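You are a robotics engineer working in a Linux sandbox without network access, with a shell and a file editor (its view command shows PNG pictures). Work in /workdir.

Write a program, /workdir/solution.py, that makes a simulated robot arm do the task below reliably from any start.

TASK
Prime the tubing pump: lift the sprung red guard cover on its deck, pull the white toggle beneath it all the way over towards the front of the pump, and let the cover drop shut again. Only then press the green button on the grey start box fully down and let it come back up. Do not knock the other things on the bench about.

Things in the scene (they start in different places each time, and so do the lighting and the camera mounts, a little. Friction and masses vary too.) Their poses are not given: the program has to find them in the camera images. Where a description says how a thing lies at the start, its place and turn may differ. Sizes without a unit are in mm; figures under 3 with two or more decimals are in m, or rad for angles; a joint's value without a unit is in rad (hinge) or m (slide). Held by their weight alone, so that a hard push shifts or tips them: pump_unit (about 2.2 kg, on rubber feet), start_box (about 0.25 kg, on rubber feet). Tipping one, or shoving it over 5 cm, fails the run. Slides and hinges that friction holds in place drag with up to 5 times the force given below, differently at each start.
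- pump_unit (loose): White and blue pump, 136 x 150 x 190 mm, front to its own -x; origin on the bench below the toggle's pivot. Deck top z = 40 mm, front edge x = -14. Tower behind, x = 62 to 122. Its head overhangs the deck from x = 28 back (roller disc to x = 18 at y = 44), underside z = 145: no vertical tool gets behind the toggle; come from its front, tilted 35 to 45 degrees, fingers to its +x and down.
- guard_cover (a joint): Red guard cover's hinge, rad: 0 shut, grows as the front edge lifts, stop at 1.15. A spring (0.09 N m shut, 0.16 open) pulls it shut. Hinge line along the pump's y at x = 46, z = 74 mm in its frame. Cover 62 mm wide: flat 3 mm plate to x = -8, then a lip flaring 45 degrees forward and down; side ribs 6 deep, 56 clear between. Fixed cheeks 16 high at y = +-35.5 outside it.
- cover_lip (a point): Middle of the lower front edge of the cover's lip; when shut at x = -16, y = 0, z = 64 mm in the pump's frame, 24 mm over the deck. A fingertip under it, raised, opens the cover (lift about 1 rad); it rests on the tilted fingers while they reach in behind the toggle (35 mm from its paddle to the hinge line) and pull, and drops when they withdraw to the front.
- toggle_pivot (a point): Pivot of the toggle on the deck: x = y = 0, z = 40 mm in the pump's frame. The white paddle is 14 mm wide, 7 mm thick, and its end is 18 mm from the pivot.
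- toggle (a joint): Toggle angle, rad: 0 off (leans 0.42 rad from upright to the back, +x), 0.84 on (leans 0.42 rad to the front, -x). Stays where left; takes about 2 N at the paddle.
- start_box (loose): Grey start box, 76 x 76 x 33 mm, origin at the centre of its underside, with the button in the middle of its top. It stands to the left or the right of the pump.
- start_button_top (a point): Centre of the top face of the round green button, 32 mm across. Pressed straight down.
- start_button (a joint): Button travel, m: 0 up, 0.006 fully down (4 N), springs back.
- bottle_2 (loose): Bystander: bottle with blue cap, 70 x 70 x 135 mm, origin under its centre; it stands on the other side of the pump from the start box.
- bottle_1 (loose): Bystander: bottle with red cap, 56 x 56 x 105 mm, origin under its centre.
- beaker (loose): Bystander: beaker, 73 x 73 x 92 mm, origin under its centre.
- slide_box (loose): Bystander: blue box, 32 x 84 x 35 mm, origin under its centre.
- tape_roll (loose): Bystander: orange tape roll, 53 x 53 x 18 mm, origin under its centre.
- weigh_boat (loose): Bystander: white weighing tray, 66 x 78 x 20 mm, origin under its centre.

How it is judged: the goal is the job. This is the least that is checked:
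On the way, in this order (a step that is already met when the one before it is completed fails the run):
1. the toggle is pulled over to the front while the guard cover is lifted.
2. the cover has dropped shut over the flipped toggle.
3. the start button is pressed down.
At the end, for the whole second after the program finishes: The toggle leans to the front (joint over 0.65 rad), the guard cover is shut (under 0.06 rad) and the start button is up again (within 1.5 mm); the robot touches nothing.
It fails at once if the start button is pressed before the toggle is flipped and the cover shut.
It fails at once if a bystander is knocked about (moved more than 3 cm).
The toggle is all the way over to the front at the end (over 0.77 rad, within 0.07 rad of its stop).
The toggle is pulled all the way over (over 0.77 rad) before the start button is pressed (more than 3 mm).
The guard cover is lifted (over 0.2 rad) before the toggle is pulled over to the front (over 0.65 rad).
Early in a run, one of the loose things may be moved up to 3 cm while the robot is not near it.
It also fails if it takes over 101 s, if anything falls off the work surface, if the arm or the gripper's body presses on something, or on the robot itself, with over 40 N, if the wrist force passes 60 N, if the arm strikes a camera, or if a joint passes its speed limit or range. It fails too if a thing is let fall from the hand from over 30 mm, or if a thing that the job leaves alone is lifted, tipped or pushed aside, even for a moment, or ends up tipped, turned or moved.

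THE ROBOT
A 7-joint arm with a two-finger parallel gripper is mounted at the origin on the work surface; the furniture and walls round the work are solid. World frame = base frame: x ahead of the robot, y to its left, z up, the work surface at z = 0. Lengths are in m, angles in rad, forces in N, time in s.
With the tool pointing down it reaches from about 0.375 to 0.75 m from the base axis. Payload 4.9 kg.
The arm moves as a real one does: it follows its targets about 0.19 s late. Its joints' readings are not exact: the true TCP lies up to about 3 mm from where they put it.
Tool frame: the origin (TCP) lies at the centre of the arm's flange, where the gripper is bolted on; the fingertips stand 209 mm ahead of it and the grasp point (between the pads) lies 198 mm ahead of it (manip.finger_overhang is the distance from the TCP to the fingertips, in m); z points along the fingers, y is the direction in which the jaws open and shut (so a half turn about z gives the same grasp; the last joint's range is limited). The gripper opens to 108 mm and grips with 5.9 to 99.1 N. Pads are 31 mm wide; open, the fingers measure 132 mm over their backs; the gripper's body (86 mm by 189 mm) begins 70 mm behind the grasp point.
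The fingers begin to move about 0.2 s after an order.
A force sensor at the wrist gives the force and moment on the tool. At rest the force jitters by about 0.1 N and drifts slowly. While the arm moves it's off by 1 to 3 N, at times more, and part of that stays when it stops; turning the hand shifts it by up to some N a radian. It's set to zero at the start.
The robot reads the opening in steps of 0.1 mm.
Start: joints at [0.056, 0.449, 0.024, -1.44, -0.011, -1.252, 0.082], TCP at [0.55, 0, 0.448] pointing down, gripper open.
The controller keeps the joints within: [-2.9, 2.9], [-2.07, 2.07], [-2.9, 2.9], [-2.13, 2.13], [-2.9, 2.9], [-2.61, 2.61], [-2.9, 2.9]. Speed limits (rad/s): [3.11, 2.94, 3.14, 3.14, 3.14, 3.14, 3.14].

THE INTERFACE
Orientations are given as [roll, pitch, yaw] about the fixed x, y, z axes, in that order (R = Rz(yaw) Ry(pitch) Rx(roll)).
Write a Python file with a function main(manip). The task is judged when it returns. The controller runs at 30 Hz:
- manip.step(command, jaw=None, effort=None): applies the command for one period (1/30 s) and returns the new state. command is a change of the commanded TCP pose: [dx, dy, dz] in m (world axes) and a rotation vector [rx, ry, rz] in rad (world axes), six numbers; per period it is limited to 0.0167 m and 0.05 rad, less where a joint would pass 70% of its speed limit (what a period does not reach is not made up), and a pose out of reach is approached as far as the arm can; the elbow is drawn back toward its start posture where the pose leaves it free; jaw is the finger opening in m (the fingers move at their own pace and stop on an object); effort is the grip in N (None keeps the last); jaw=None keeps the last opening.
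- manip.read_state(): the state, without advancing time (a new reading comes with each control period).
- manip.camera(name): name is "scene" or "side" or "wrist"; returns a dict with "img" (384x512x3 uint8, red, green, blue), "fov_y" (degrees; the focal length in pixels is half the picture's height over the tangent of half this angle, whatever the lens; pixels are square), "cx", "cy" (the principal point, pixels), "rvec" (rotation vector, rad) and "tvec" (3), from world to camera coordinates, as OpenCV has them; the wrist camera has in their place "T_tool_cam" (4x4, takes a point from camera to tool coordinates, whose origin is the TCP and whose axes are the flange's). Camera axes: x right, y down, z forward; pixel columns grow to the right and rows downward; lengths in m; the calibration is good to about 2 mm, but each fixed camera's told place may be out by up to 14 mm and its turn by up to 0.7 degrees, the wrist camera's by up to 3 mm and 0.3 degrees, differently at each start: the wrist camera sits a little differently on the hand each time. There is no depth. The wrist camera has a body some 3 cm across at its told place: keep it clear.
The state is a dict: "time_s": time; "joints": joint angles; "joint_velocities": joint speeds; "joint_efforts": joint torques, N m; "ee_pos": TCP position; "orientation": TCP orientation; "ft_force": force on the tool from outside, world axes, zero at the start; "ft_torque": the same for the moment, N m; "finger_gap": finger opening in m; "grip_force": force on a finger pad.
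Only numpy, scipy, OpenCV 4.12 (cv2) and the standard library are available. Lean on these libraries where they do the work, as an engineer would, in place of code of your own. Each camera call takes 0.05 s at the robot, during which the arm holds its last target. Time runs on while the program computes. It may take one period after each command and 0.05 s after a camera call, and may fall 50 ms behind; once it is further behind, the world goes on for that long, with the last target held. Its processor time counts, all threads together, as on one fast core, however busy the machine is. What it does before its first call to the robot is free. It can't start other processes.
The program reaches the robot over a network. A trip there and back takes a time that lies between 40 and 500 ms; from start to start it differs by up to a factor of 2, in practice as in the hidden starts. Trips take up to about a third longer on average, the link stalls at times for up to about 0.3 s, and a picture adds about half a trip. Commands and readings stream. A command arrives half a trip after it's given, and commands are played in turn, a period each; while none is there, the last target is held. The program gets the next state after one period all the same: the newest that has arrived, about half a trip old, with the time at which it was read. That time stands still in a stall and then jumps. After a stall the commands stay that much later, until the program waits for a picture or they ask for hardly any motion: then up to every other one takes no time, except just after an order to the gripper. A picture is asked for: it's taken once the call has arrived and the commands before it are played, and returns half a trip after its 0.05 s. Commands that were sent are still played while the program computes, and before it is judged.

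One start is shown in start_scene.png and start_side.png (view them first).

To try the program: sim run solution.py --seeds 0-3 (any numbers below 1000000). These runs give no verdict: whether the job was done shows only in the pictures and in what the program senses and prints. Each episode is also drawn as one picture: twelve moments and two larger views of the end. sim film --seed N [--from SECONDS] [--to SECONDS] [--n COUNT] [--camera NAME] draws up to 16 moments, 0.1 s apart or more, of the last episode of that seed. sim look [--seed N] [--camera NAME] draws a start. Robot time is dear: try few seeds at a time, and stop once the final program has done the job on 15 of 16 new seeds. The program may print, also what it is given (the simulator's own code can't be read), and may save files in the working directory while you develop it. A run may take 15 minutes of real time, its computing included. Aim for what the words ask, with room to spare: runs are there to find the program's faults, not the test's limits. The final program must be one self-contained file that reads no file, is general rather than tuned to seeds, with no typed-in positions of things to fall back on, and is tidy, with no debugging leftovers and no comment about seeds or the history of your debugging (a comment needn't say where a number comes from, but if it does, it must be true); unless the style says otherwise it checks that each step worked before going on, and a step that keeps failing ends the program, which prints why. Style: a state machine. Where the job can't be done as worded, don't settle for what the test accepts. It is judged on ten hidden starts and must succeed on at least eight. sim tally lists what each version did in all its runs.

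```bash
cd /workdir; ls -la; sim --help; nproc
```

View /workdir/start_scene.png

View /workdir/start_side.png

```text
total 604
drwxr-xr-x  3 agent agent   4096 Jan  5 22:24 .
drwxr-xr-x 23 root  root    4096 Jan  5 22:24 ..
drwxr-xr-x  2 agent agent   4096 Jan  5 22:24 pics
-rw-r--r--  1 agent agent 311136 Jan  1  1970 start_scene.png
-rw-r--r--  1 agent agent 291941 Jan  1  1970 start_side.png
usage: sim [-h] {run,look,film,tally} ...

positional arguments:
  {run,look,film,tally}

options:
  -h, --help            show this help message and exit
4
```

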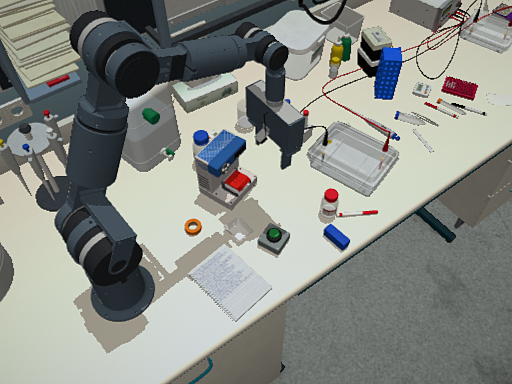

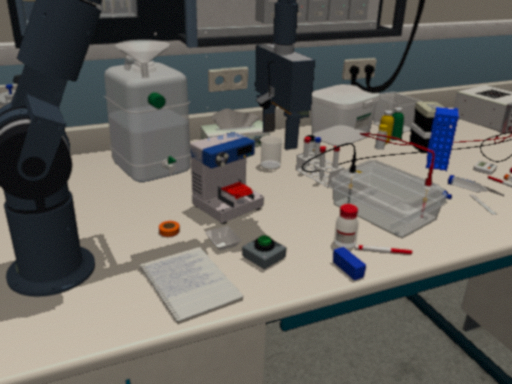

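```bash
cd /workdir; for c in run look film tally; do sim $c --help; done; for s in 0 1 2 3 4 5; do sim look --seed $s; done; ls pics; python3 -c "import cv2,scipy;print(cv2.__version__,scipy.__version__)"; python3 -c "import matplotlib"
```

```text
usage: sim run [-h] [--seeds SEEDS] [--film] program

positional arguments:
  program

options:
  -h, --help     show this help message and exit
  --seeds SEEDS
  --film
usage: sim look [-h] [--seed SEED] [--camera CAMERA]

options:
  -h, --help       show this help message and exit
  --seed SEED
  --camera CAMERA
usage: sim film [-h] [--seed SEED] [--from START] [--to STOP] [--n N]
                [--camera CAMERA]

options:
  -h, --help       show this help message and exit
  --seed SEED
  --from START
  --to STOP
  --n N
  --camera CAMERA
usage: sim tally [-h] [program]

positional arguments:
  program

options:
  -h, --help  show this help message and exit
picture: /workdir/pics/look_1.png
picture: /workdir/pics/look_2.png
picture: /workdir/pics/look_3.png
picture: /workdir/pics/look_4.png
picture: /workdir/pics/look_5.png
picture: /workdir/pics/look_6.png
look_1.png
look_2.png
look_3.png
look_4.png
look_5.png
look_6.png
4.12.0 1.16.1
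Traceback (most recent call last):
  File "<string>", line 1, in <module>
    import matplotlib
ModuleNotFoundError: No module named 'matplotlib'
```

```bash
cd /workdir; python3 -c "
import cv2,numpy as np
im=[cv2.imread(f'pics/look_{i}.png') for i in range(1,7)]
print(im[0].shape)
cv2.imwrite('m.png',np.vstack([np.hstack(im[:3]),np.hstack(im[3:])]))"
```

View /workdir/m.png

```text
(384, 512, 3)
```

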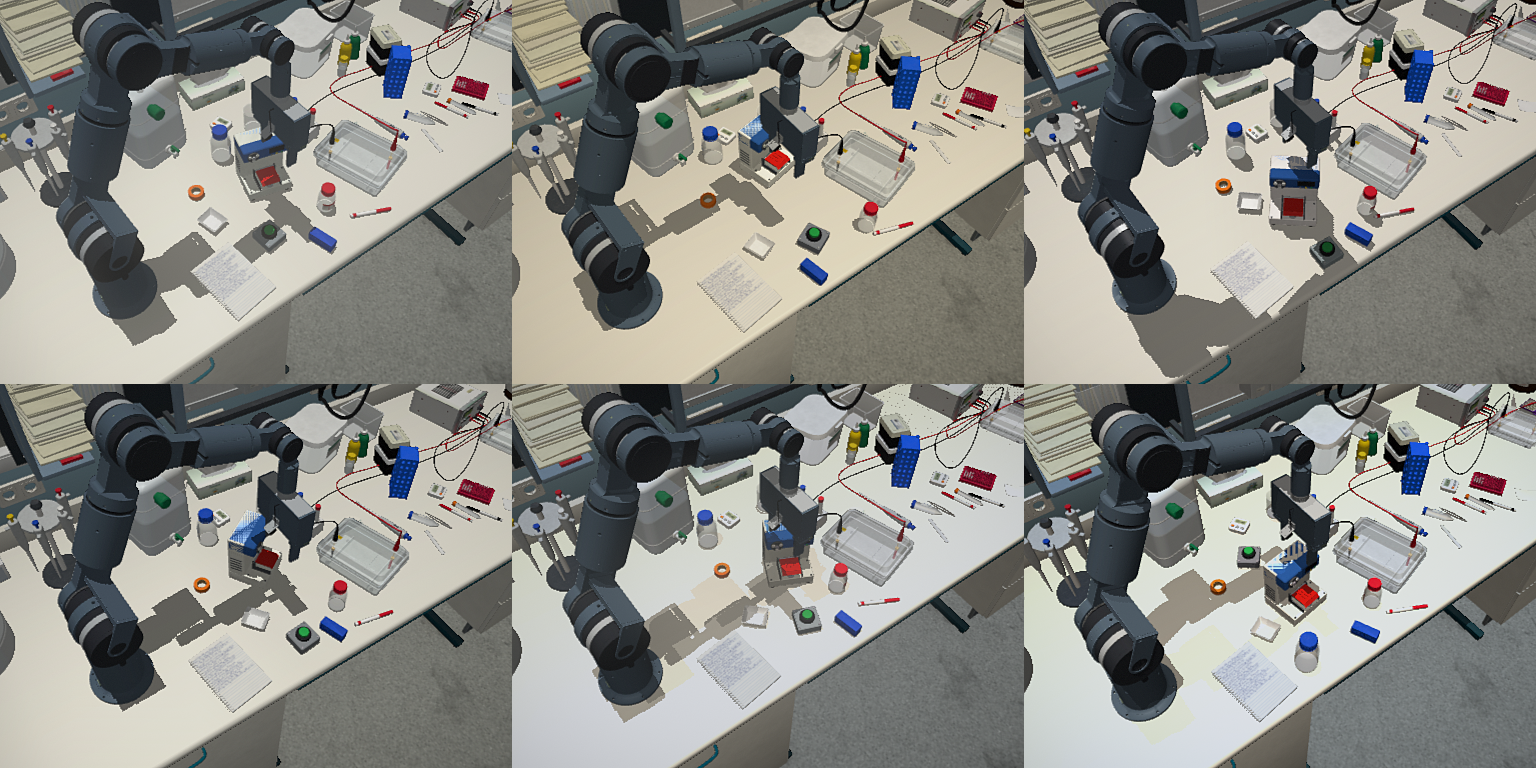

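```bash
cd /workdir; mkdir -p d; cat > probe0.py <<'E'
import numpy as np, cv2, pickle, os
def main(manip):
    np.set_printoptions(precision=4,suppress=True)
    print(manip.read_state(), manip.finger_overhang, [a for a in dir(manip) if a[0]!='_'])
    for n in ('scene','side','wrist'):
        c=manip.camera(n)
        print(n,{k:v for k,v in c.items() if k!='img'}, manip.read_state()['time_s'])
        cv2.imwrite(f'd/p0_{n}.png',c['img'][...,::-1])
    for i in range(45): s=manip.step([0]*6,jaw=0)
    print(s)
    cv2.imwrite(f'd/p0_wrist2.png',manip.camera('wrist')['img'][...,::-1])
E
sim run probe0.py --seeds 0; for s in 1 2 3 5; do sim look --seed $s --camera wrist; done;  python3 -c "
import cv2,numpy as np
im=[cv2.imread(f) for f in ['d/p0_wrist.png','d/p0_wrist2.png']+[f'pics/look_{i}.png' for i in range(7,11)]]
cv2.imwrite('m.png',np.vstack([np.hstack(im[:3]),np.hstack(im[3:])]))"; ls pics
```

View /workdir/m.png

```text
seed 0: ran (4.73 s)
  peaks (forces smoothed over 0.04 s; joint_speed as a share of its limit): {'wrist_N': 0.02, 'joint_speed': 0.0}
  printed:
    {'time_s': 0.0, 'joints': array([ 0.0562,  0.4493,  0.0244, -1.4406, -0.0111, -1.2523,  0.0816]), 'joint_velocities': array([-0.0012, -0.0004, -0.0008, -0.0002,  0.0006,  0.0021,  0.0002]), 'joint_efforts': array([ -0.0251, -44.0213,  -2.0334,  14.8052,  -0.863 ,  -0.0059,
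             0.0239]), 'ee_pos': array([0.5499, 0.    , 0.4474]), 'orientation': array([-3.1416,  0.0005, -0.    ]), 'ft_force': array([0., 0., 0.]), 'ft_torque': array([-0.0015, -0.001 , -0.0022]), 'grip_force': 0.0, 'finger_gap': 0.107576} 0.2091 ['MotionError', 'camera', 'finger_overhang', 'read_state', 'step']
    scene {'fov_y': 41.3802204052829, 'cx': 253.73893004729644, 'cy': 181.33871882591546, 'rvec': array([ 2.3568, -0.7644,  0.2327]), 'tvec': array([-0.366 ,  0.3213,  1.4898])} 0.3333
    side {'fov_y': 42.15983430267614, 'cx': 252.90094798413853, 'cy': 185.2076831121361, 'rvec': array([ 1.9774, -0.4616,  0.2512]), 'tvec': array([-0.4291,  0.195 ,  1.0974])} 0.8
    wrist {'fov_y': 54.20146184850929, 'cx': 265.91861141234523, 'cy': 197.69912757496763, 'T_tool_cam': array([[ 0.    , -0.9764, -0.2158,  0.066 ],
           [ 1.    ,  0.0001, -0.0001, -0.0136],
           [ 0.0001, -0.2158,  0.9764,  0.0195],
           [ 0.    ,  0.    ,  0.    ,  1.    ]])} 1.3
    {'time_s': 2.7833, 'joints': array([ 0.0562,  0.4493,  0.0244, -1.4406, -0.011 , -1.2523,  0.0816]), 'joint_velocities': array([ 0.0004,  0.0004, -0.0005,  0.0004, -0.0008,  0.0005,  0.0001]), 'joint_efforts': array([ -0.0199, -44.0396,  -2.0291,  14.8334,  -0.871 ,   0.0061,
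             0.0203]), 'ee_pos': array([0.5499, 0.    , 0.4474]), 'orientation': array([-3.1415,  0.0005, -0.    ]), 'ft_force': array([ 0.1903,  0.0154, -0.2243]), 'ft_torque': array([ 0.001 , -0.0042,  0.0021]), 'grip_force': 0.0, 'finger_gap': 0.000408}
seed 0 drawn, picture: /workdir/pics/film_1_0.png
1 run
picture: /workdir/pics/look_7.png
picture: /workdir/pics/look_8.png
picture: /workdir/pics/look_9.png
picture: /workdir/pics/look_10.png
film_1_0.png
look_1.png
look_10.png
look_2.png
look_3.png
look_4.png
look_5.png
look_6.png
look_7.png
look_8.png
look_9.png
```

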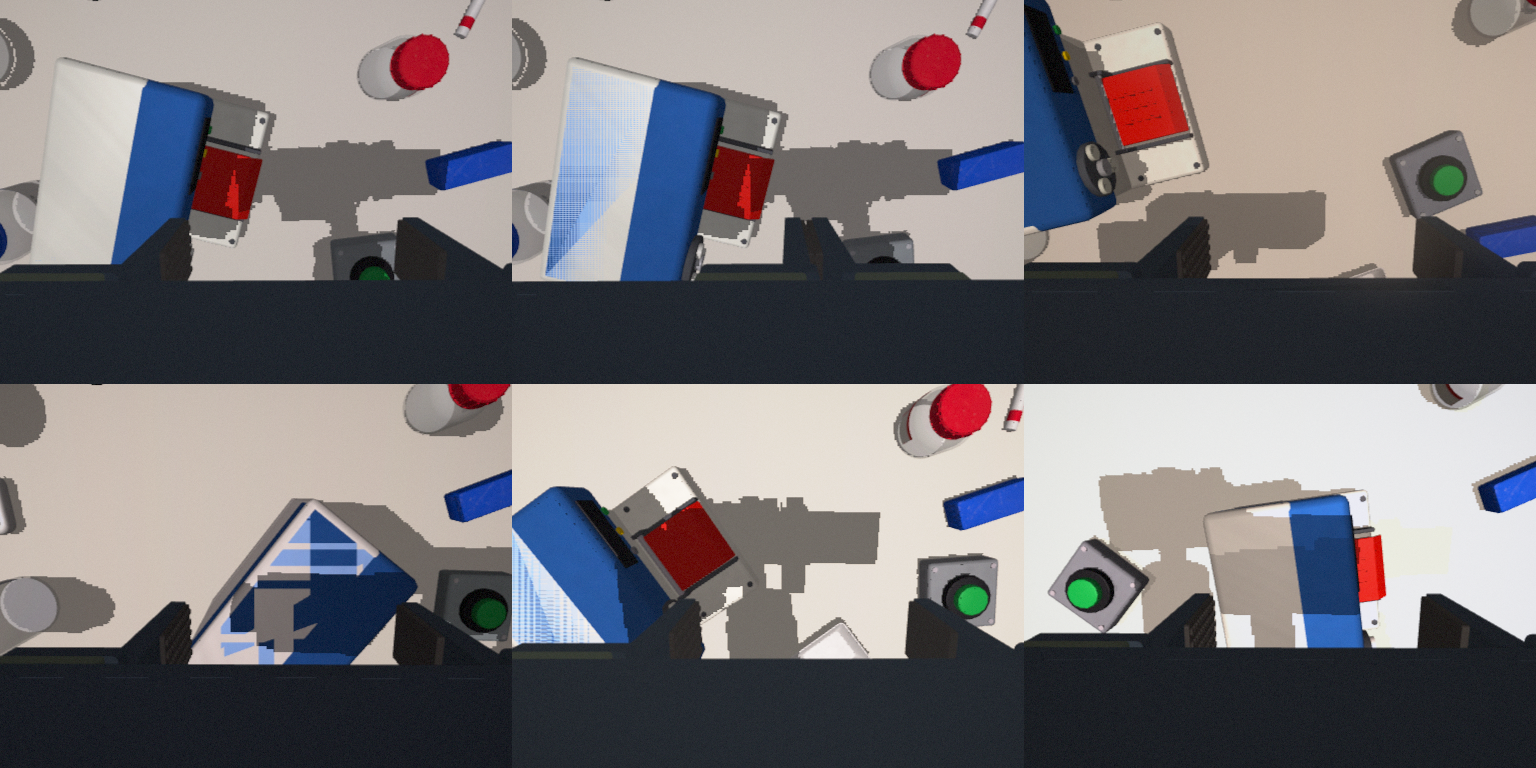

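```bash
cd /workdir; cat > lib.py <<'E'
import numpy as np, cv2, pickle, os, time
from scipy.spatial.transform import Rotation as Rot
np.set_printoptions(precision=4,suppress=True,linewidth=160)
class Arm:
    def __init__(s,m):
        s.m=m; s.st=m.read_state(); s.p=s.st['ee_pos'].copy(); s.R=Rot.from_euler('xyz',s.st['orientation']); s.shots=[]; s.log=[]; s.L=m.finger_overhang
    def tip(s): return s.p+s.R.apply([0,0,s.L])
    def step(s,tip,R,**k):
        p=tip-R.apply([0,0,s.L])
        s.st=s.m.step(np.r_[p-s.p,(R*s.R.inv()).as_rotvec()],**k); s.p=p; s.R=R; s.log.append(dict(s.st,cmd=tip))
    def hold(s,t,**k):
        for i in range(int(t*30)): s.step(s.tip(),s.R,**k)
    def move(s,tip,R=None,v=.2,w=.9):
        R=s.R if R is None else R
        t0,R0=s.tip(),s.R; rv=(R*R0.inv()).as_rotvec()
        n=int(30*1.5*max(np.linalg.norm(tip-t0)/v,np.linalg.norm(rv)/w,.2))
        for i in range(1,n+1):
            u=i/n; u=u*u*(3-2*u); s.step(t0+(tip-t0)*u,Rot.from_rotvec(rv*u)*R0)
    def shot(s,n='wrist'):
        c=s.m.camera(n); s.hold(.04); c['st']=s.st; c['name']=n; s.shots.append(c)
        print(len(s.shots)-1,n,s.st['time_s'],s.st['ee_pos']-s.p,(Rot.from_euler('xyz',s.st['orientation'])*s.R.inv()).as_rotvec(),s.st['joints'],s.st['ft_force']); return c
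def hand(yaw,tilt): return Rot.from_euler('xyz',[np.pi,-tilt,yaw])
def cam(c):
    f=192/np.tan(np.radians(c['fov_y'])/2); K=np.array([[f,0,c['cx']],[0,f,c['cy']],[0,0,1]])
    if 'rvec' in c: R=Rot.from_rotvec(c['rvec']).as_matrix().T; return K,R,-R@c['tvec']
    Rt=Rot.from_euler('xyz',c['st']['orientation']).as_matrix(); T=c['T_tool_cam']
    return K,Rt@T[:3,:3],c['st']['ee_pos']+Rt@T[:3,3]
def back(c,uv,z):
    K,R,p=cam(c); d=R@np.linalg.solve(K,[*uv,1]); return p+d*(z-p[2])/d[2]
def proj(c,P):
    K,R,p=cam(c); q=(np.asarray(P)-p)@R@K.T; return q[...,:2]/q[...,2:]
E
cat lib.py - > probe1.py <<'E'
def main(m):
    a=Arm(m); a.shot('scene'); a.shot('side'); c=a.shot()
    A=back(c,(149,62),.064); B=back(c,(165,133),.064); e=(B-A)/np.linalg.norm(B-A)
    yaw=np.arctan2(e[1],e[0])-np.pi/2; Rp=Rot.from_euler('z',yaw); o=(A+B)/2-Rp.apply([-.016,0,.064]); print(o,yaw,np.linalg.norm(A-B))
    W=lambda *p:o+Rp.apply(np.array(p)/1e3)
    a.move(W(-110,0,240),hand(yaw,.6)); a.hold(.8); a.shot()
    for p,dy,t in [((-90,0,130),0,.7),((-55,0,75),0,.7),((-70,0,50),0,1.05),((-75,-40,80),.6,.7),((-75,40,80),-.6,.7),((-70,0,90),0,.25)]:
        a.move(W(*p),hand(yaw+dy,t)); a.hold(.8); a.shot()
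    a.move(W(-55,0,70),hand(yaw,.7)); a.hold(1.5,jaw=0); a.shot(); a.shot('side'); a.shot('scene')
    a.move(W(-38,0,56)); a.hold(.8); a.shot()
    pickle.dump((a.shots,o,yaw),open('d/p1.pkl','wb'))
E
sim run probe1.py --seeds 1; python3 -c "
import cv2,numpy as np,pickle
S=pickle.load(open('d/p1.pkl','rb'))[0]
im=[s['img'][...,::-1] for s in S[2:]]
cv2.imwrite('m.png',np.vstack([np.hstack(im[i:i+3]) for i in range(0,12,3)]))"
```

View /workdir/m.png

```text
seed 1: stopped at 13.32 s: the arm or the gripper's body pressed on something with over 40 N (gripper body/arm wrist3 on gel_tank_c_c2) (13.32 s)
  peaks (forces smoothed over 0.04 s; joint_speed as a share of its limit): {'wrist_N': 46.86, 'joint_speed': 0.32}
  printed:
    0 scene 0.45 [-0. -0.  0.] [-0. -0. -0.] [ 0.0562  0.4493  0.0243 -1.4406 -0.0111 -1.2523  0.0816] [-0.016   0.0189  0.1197]
    1 side 1.0917 [-0. -0.  0.] [-0. -0. -0.] [ 0.0562  0.4493  0.0243 -1.4406 -0.0111 -1.2523  0.0816] [-0.0434  0.0918  0.0994]
    2 wrist 1.7417 [-0.  0.  0.] [ 0. -0.  0.] [ 0.0562  0.4493  0.0244 -1.4406 -0.0111 -1.2523  0.0816] [-0.046  -0.021   0.0495]
    [0.6283 0.1315 0.    ] -4.543701479342415 0.06535455485774658
    3 wrist 6.225 [0.0001 0.     0.0002] [ 0.0004  0.0001 -0.    ] [-0.428   0.7683  0.4957 -0.9821  0.2496 -1.5854 -1.7869] [-0.0718  0.901   0.43  ]
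    4 wrist 8.5417 [0.0001 0.     0.0001] [ 0.0003 -0.     -0.0001] [-0.4364  0.8914  0.4588 -1.1093  0.3237 -1.408  -1.9257] [0.3247 0.6601 0.5072]
    5 wrist 10.5167 [ 0.  0. -0.] [ 0.0003  0.0001 -0.0002] [-0.3871  0.9318  0.4306 -1.194   0.3478 -1.2749 -1.9632] [0.4079 0.5093 0.4279]
    6 wrist 12.5333 [0.0001 0.0001 0.0002] [ 0.0004 -0.0001 -0.    ] [-0.5475  1.181   0.5657 -1.0086  0.4375 -1.4814 -2.0703] [0.1858 0.2692 0.25  ]
seed 1 drawn, picture: /workdir/pics/film_2_1.png
1 run
Traceback (most recent call last):
  File "<string>", line 3, in <module>
    S=pickle.load(open('d/p1.pkl','rb'))[0]
                  ~~~~^^^^^^^^^^^^^^^^^
FileNotFoundError: [Errno 2] No such file or directory: 'd/p1.pkl'
```

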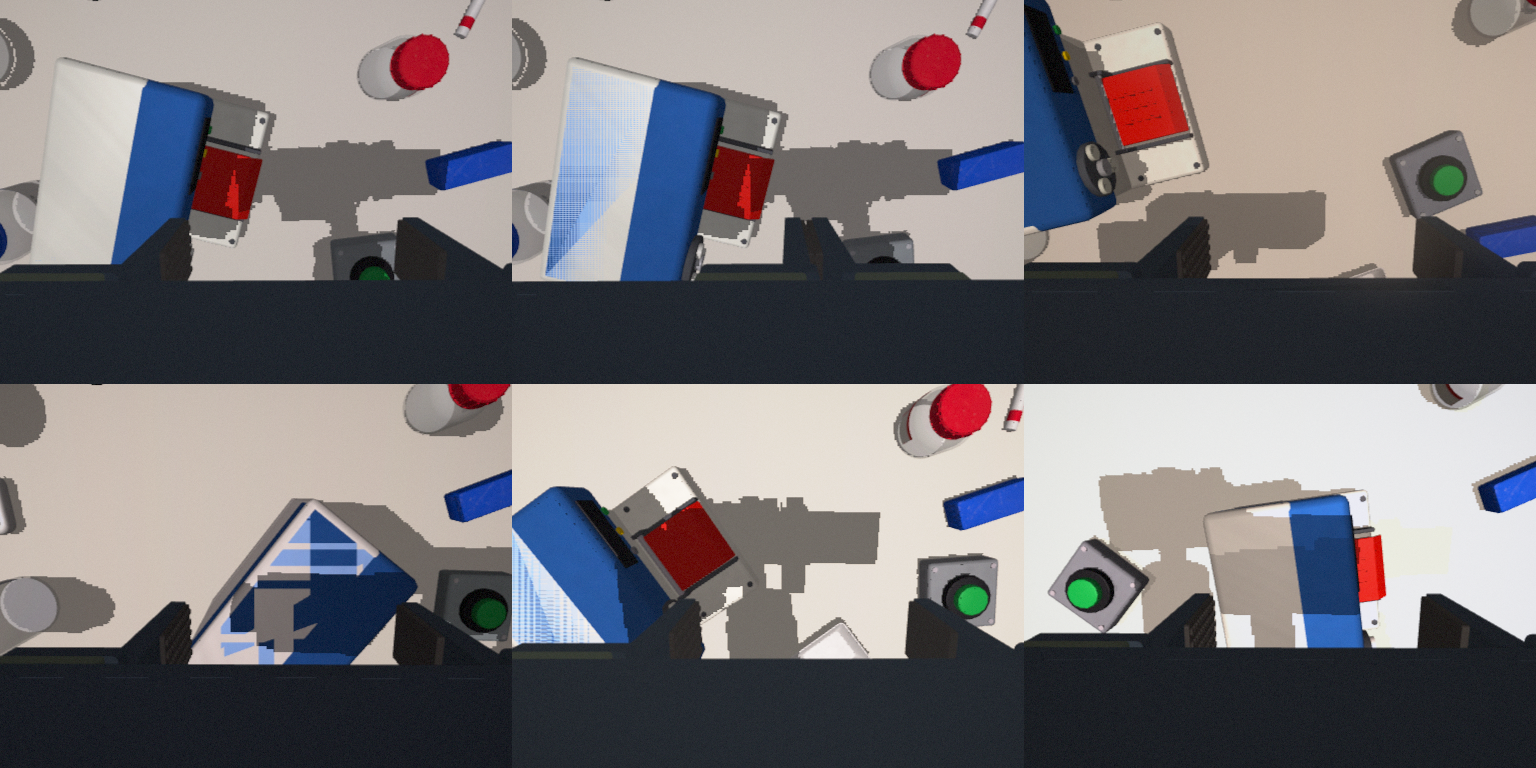

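```bash
cd /workdir; sed -i 's/((-70,0,50),0,1.05),((-75,-40,80),.6,.7),((-75,40,80),-.6,.7)/((-70,0,60),0,1.0),((-75,-20,140),.3,.6),((-75,40,120),-.6,.7)/' probe1.py
sim run probe1.py --seeds 1; python3 -c "
import cv2,numpy as np,pickle
S=pickle.load(open('d/p1.pkl','rb'))[0]
im=[s['img'][...,::-1] for s in S[2:]]
cv2.imwrite('m.png',np.vstack([np.hstack(im[i:i+3]) for i in range(0,12,3)]))"
```

View /workdir/m.png

```text
seed 1: ran (28.05 s)
  peaks (forces smoothed over 0.04 s; joint_speed as a share of its limit): {'wrist_N': 1.2, 'joint_speed': 0.32}
  printed:
    0 scene 0.45 [-0. -0.  0.] [-0. -0. -0.] [ 0.0562  0.4493  0.0243 -1.4406 -0.0111 -1.2523  0.0816] [-0.016   0.0189  0.1197]
    1 side 1.0917 [-0. -0.  0.] [-0. -0. -0.] [ 0.0562  0.4493  0.0243 -1.4406 -0.0111 -1.2523  0.0816] [-0.0434  0.0918  0.0994]
    2 wrist 1.7417 [-0.  0.  0.] [ 0. -0.  0.] [ 0.0562  0.4493  0.0244 -1.4406 -0.0111 -1.2523  0.0816] [-0.046  -0.021   0.0495]
    [0.6283 0.1315 0.    ] -4.543701479342415 0.06535455485774658
    3 wrist 6.225 [0.0001 0.     0.0002] [ 0.0004  0.0001 -0.    ] [-0.428   0.7683  0.4957 -0.9821  0.2496 -1.5854 -1.7869] [-0.0718  0.901   0.43  ]
    4 wrist 8.5417 [0.0001 0.     0.0001] [ 0.0003 -0.     -0.0001] [-0.4364  0.8914  0.4588 -1.1093  0.3237 -1.408  -1.9257] [0.3247 0.6601 0.5072]
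    5 wrist 10.5167 [ 0.  0. -0.] [ 0.0003  0.0001 -0.0002] [-0.3871  0.9318  0.4306 -1.194   0.3478 -1.2749 -1.9632] [0.4079 0.5093 0.4279]
    6 wrist 12.4417 [0.0002 0.0001 0.0003] [ 0.0006 -0.0002  0.0002] [-0.5318  1.1335  0.546  -1.0378  0.4313 -1.4579 -2.0572] [0.3271 0.2042 0.2339]
    7 wrist 14.725 [ 0.0001 -0.0001  0.0002] [ 0.0002  0.0001 -0.0001] [-0.2864  0.9934  0.4831 -0.8068  0.1423 -1.662  -1.9984] [0.0006 1.0802 0.001 ]
    8 wrist 17.6917 [ 0.0001 -0.      0.0001] [ 0.0004 -0.0002 -0.0001] [-0.4348  0.6103  0.2656 -1.6949  0.7452 -0.8454 -1.8718] [0.2049 0.6155 0.0908]
    9 wrist 20.3583 [ 0.0001 -0.0001  0.0002] [0.0002 0.     0.    ] [-0.089   0.7756  0.204  -1.2825  0.1179 -1.1242 -1.7325] [-0.2435  0.7837 -0.1116]
    10 wrist 23.2333 [ 0.0001 -0.0001  0.0002] [ 0.0005  0.     -0.0002] [-0.3755  0.9395  0.4083 -1.1888  0.3628 -1.2738 -1.9776] [0.2417 0.8343 0.46  ]
    11 side 23.9167 [ 0.0001 -0.0002  0.0001] [ 0.0004  0.0001 -0.0003] [-0.3755  0.9396  0.4081 -1.1888  0.3628 -1.2738 -1.9776] [0.202  0.7761 0.386 ]
    12 scene 24.5667 [ 0.0001 -0.      0.0002] [ 0.0004  0.     -0.    ] [-0.3752  0.9395  0.4081 -1.1888  0.3628 -1.2738 -1.9776] [0.1405 0.8453 0.3321]
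    13 wrist 26.3417 [ 0.0001 -0.      0.0002] [ 0.0004  0.     -0.0001] [-0.3543  0.9471  0.405  -1.218   0.3723 -1.2291 -1.981 ] [0.5096 0.7755 0.1165]
seed 1 drawn, picture: /workdir/pics/film_3_1.png
1 run
```

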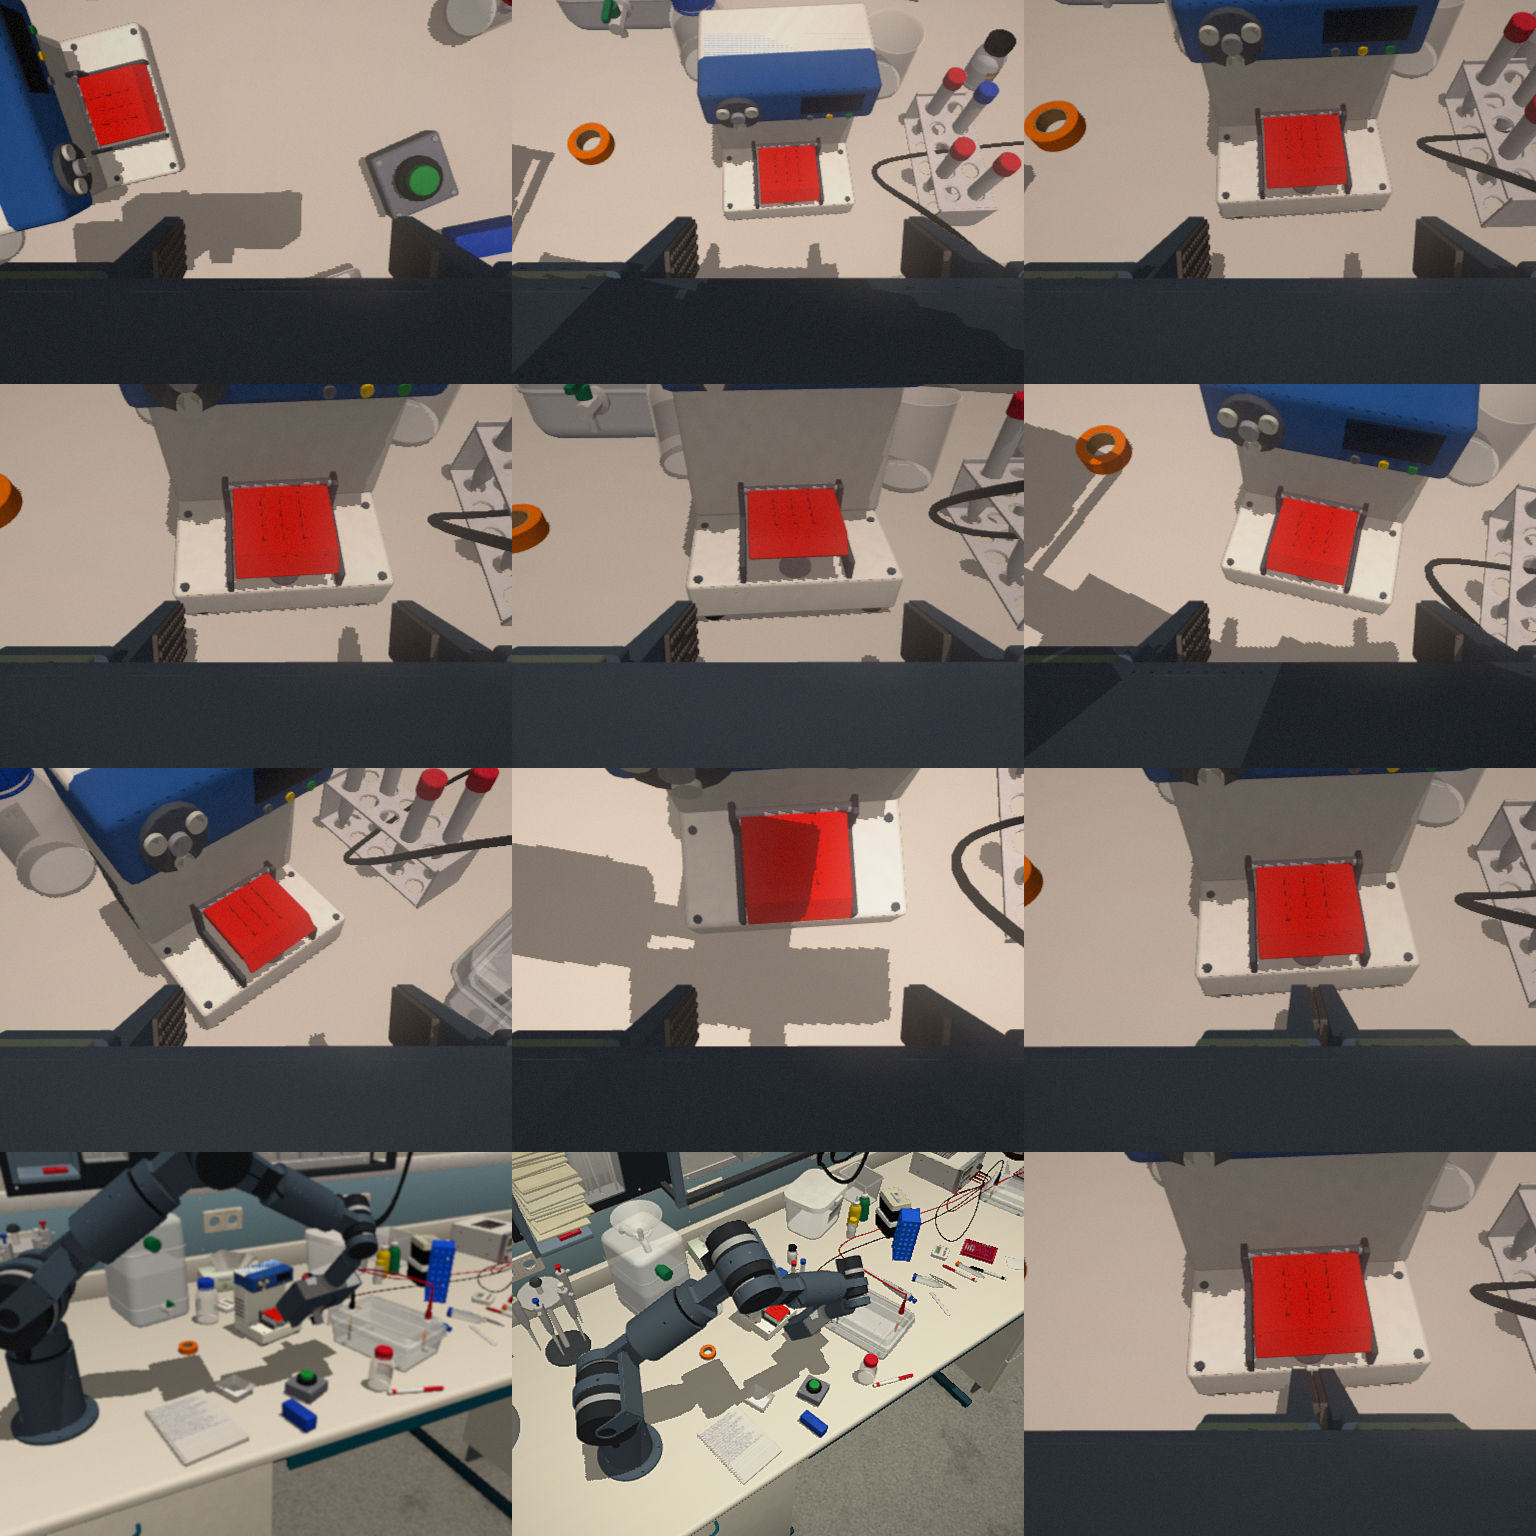

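```bash
cd /workdir; cat > an1.py <<'E'
from lib import *
S,o,yaw=pickle.load(open('d/p1.pkl','rb'))
print(S[2]['T_tool_cam'],S[2]['fov_y'],S[2]['cx'],S[2]['cy'], cam(S[0])[2],cam(S[1])[2])
def z(i,x,y,w,h,k,pts=[]):
    im=S[i]['img'][y:y+h,x:x+w,::-1]; im=(255*(im/255.)**.6).astype('u1')
    im=cv2.resize(im,None,fx=k,fy=k,interpolation=cv2.INTER_CUBIC)
    for p in pts: cv2.circle(im,(int((p[0]-x+.5)*k),int((p[1]-y+.5)*k)),2,(0,255,0),-1)
    return im
def tp(i,P):
    st=S[i]['st']; return proj(S[i],st['ee_pos']+Rot.from_euler('xyz',st['orientation']).apply(P))
a=z(13,150,80,280,210,4,tp(13,[[x,0,zz] for x in(-.0155,0,.0155) for zz in (.2091,.187)]))
b=z(9,100,200,100,90,6,tp(9,[[x,-.0538,zz] for x in(-.0155,0,.0155) for zz in (.2091,.187)]))
c=z(9,380,200,100,90,6,tp(9,[[x,.0538,zz] for x in(-.0155,0,.0155) for zz in (.2091,.187)]))
cv2.imwrite('m.png',np.vstack([a,np.hstack([b,c])[:,:1120]]))
E
python3 an1.py
```

View /workdir/m.png

View /workdir/pics/film_3_1.png

```text
[[ 0.     -0.9764 -0.2158  0.066 ]
 [ 1.      0.0001 -0.0001 -0.0136]
 [ 0.0001 -0.2158  0.9764  0.0195]
 [ 0.      0.      0.      1.    ]] 54.20146184850929 265.91861141234523 197.69912757496763 [-0.0473 -0.7708  1.3462] [ 0.0364 -1.0031  0.6658]
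```

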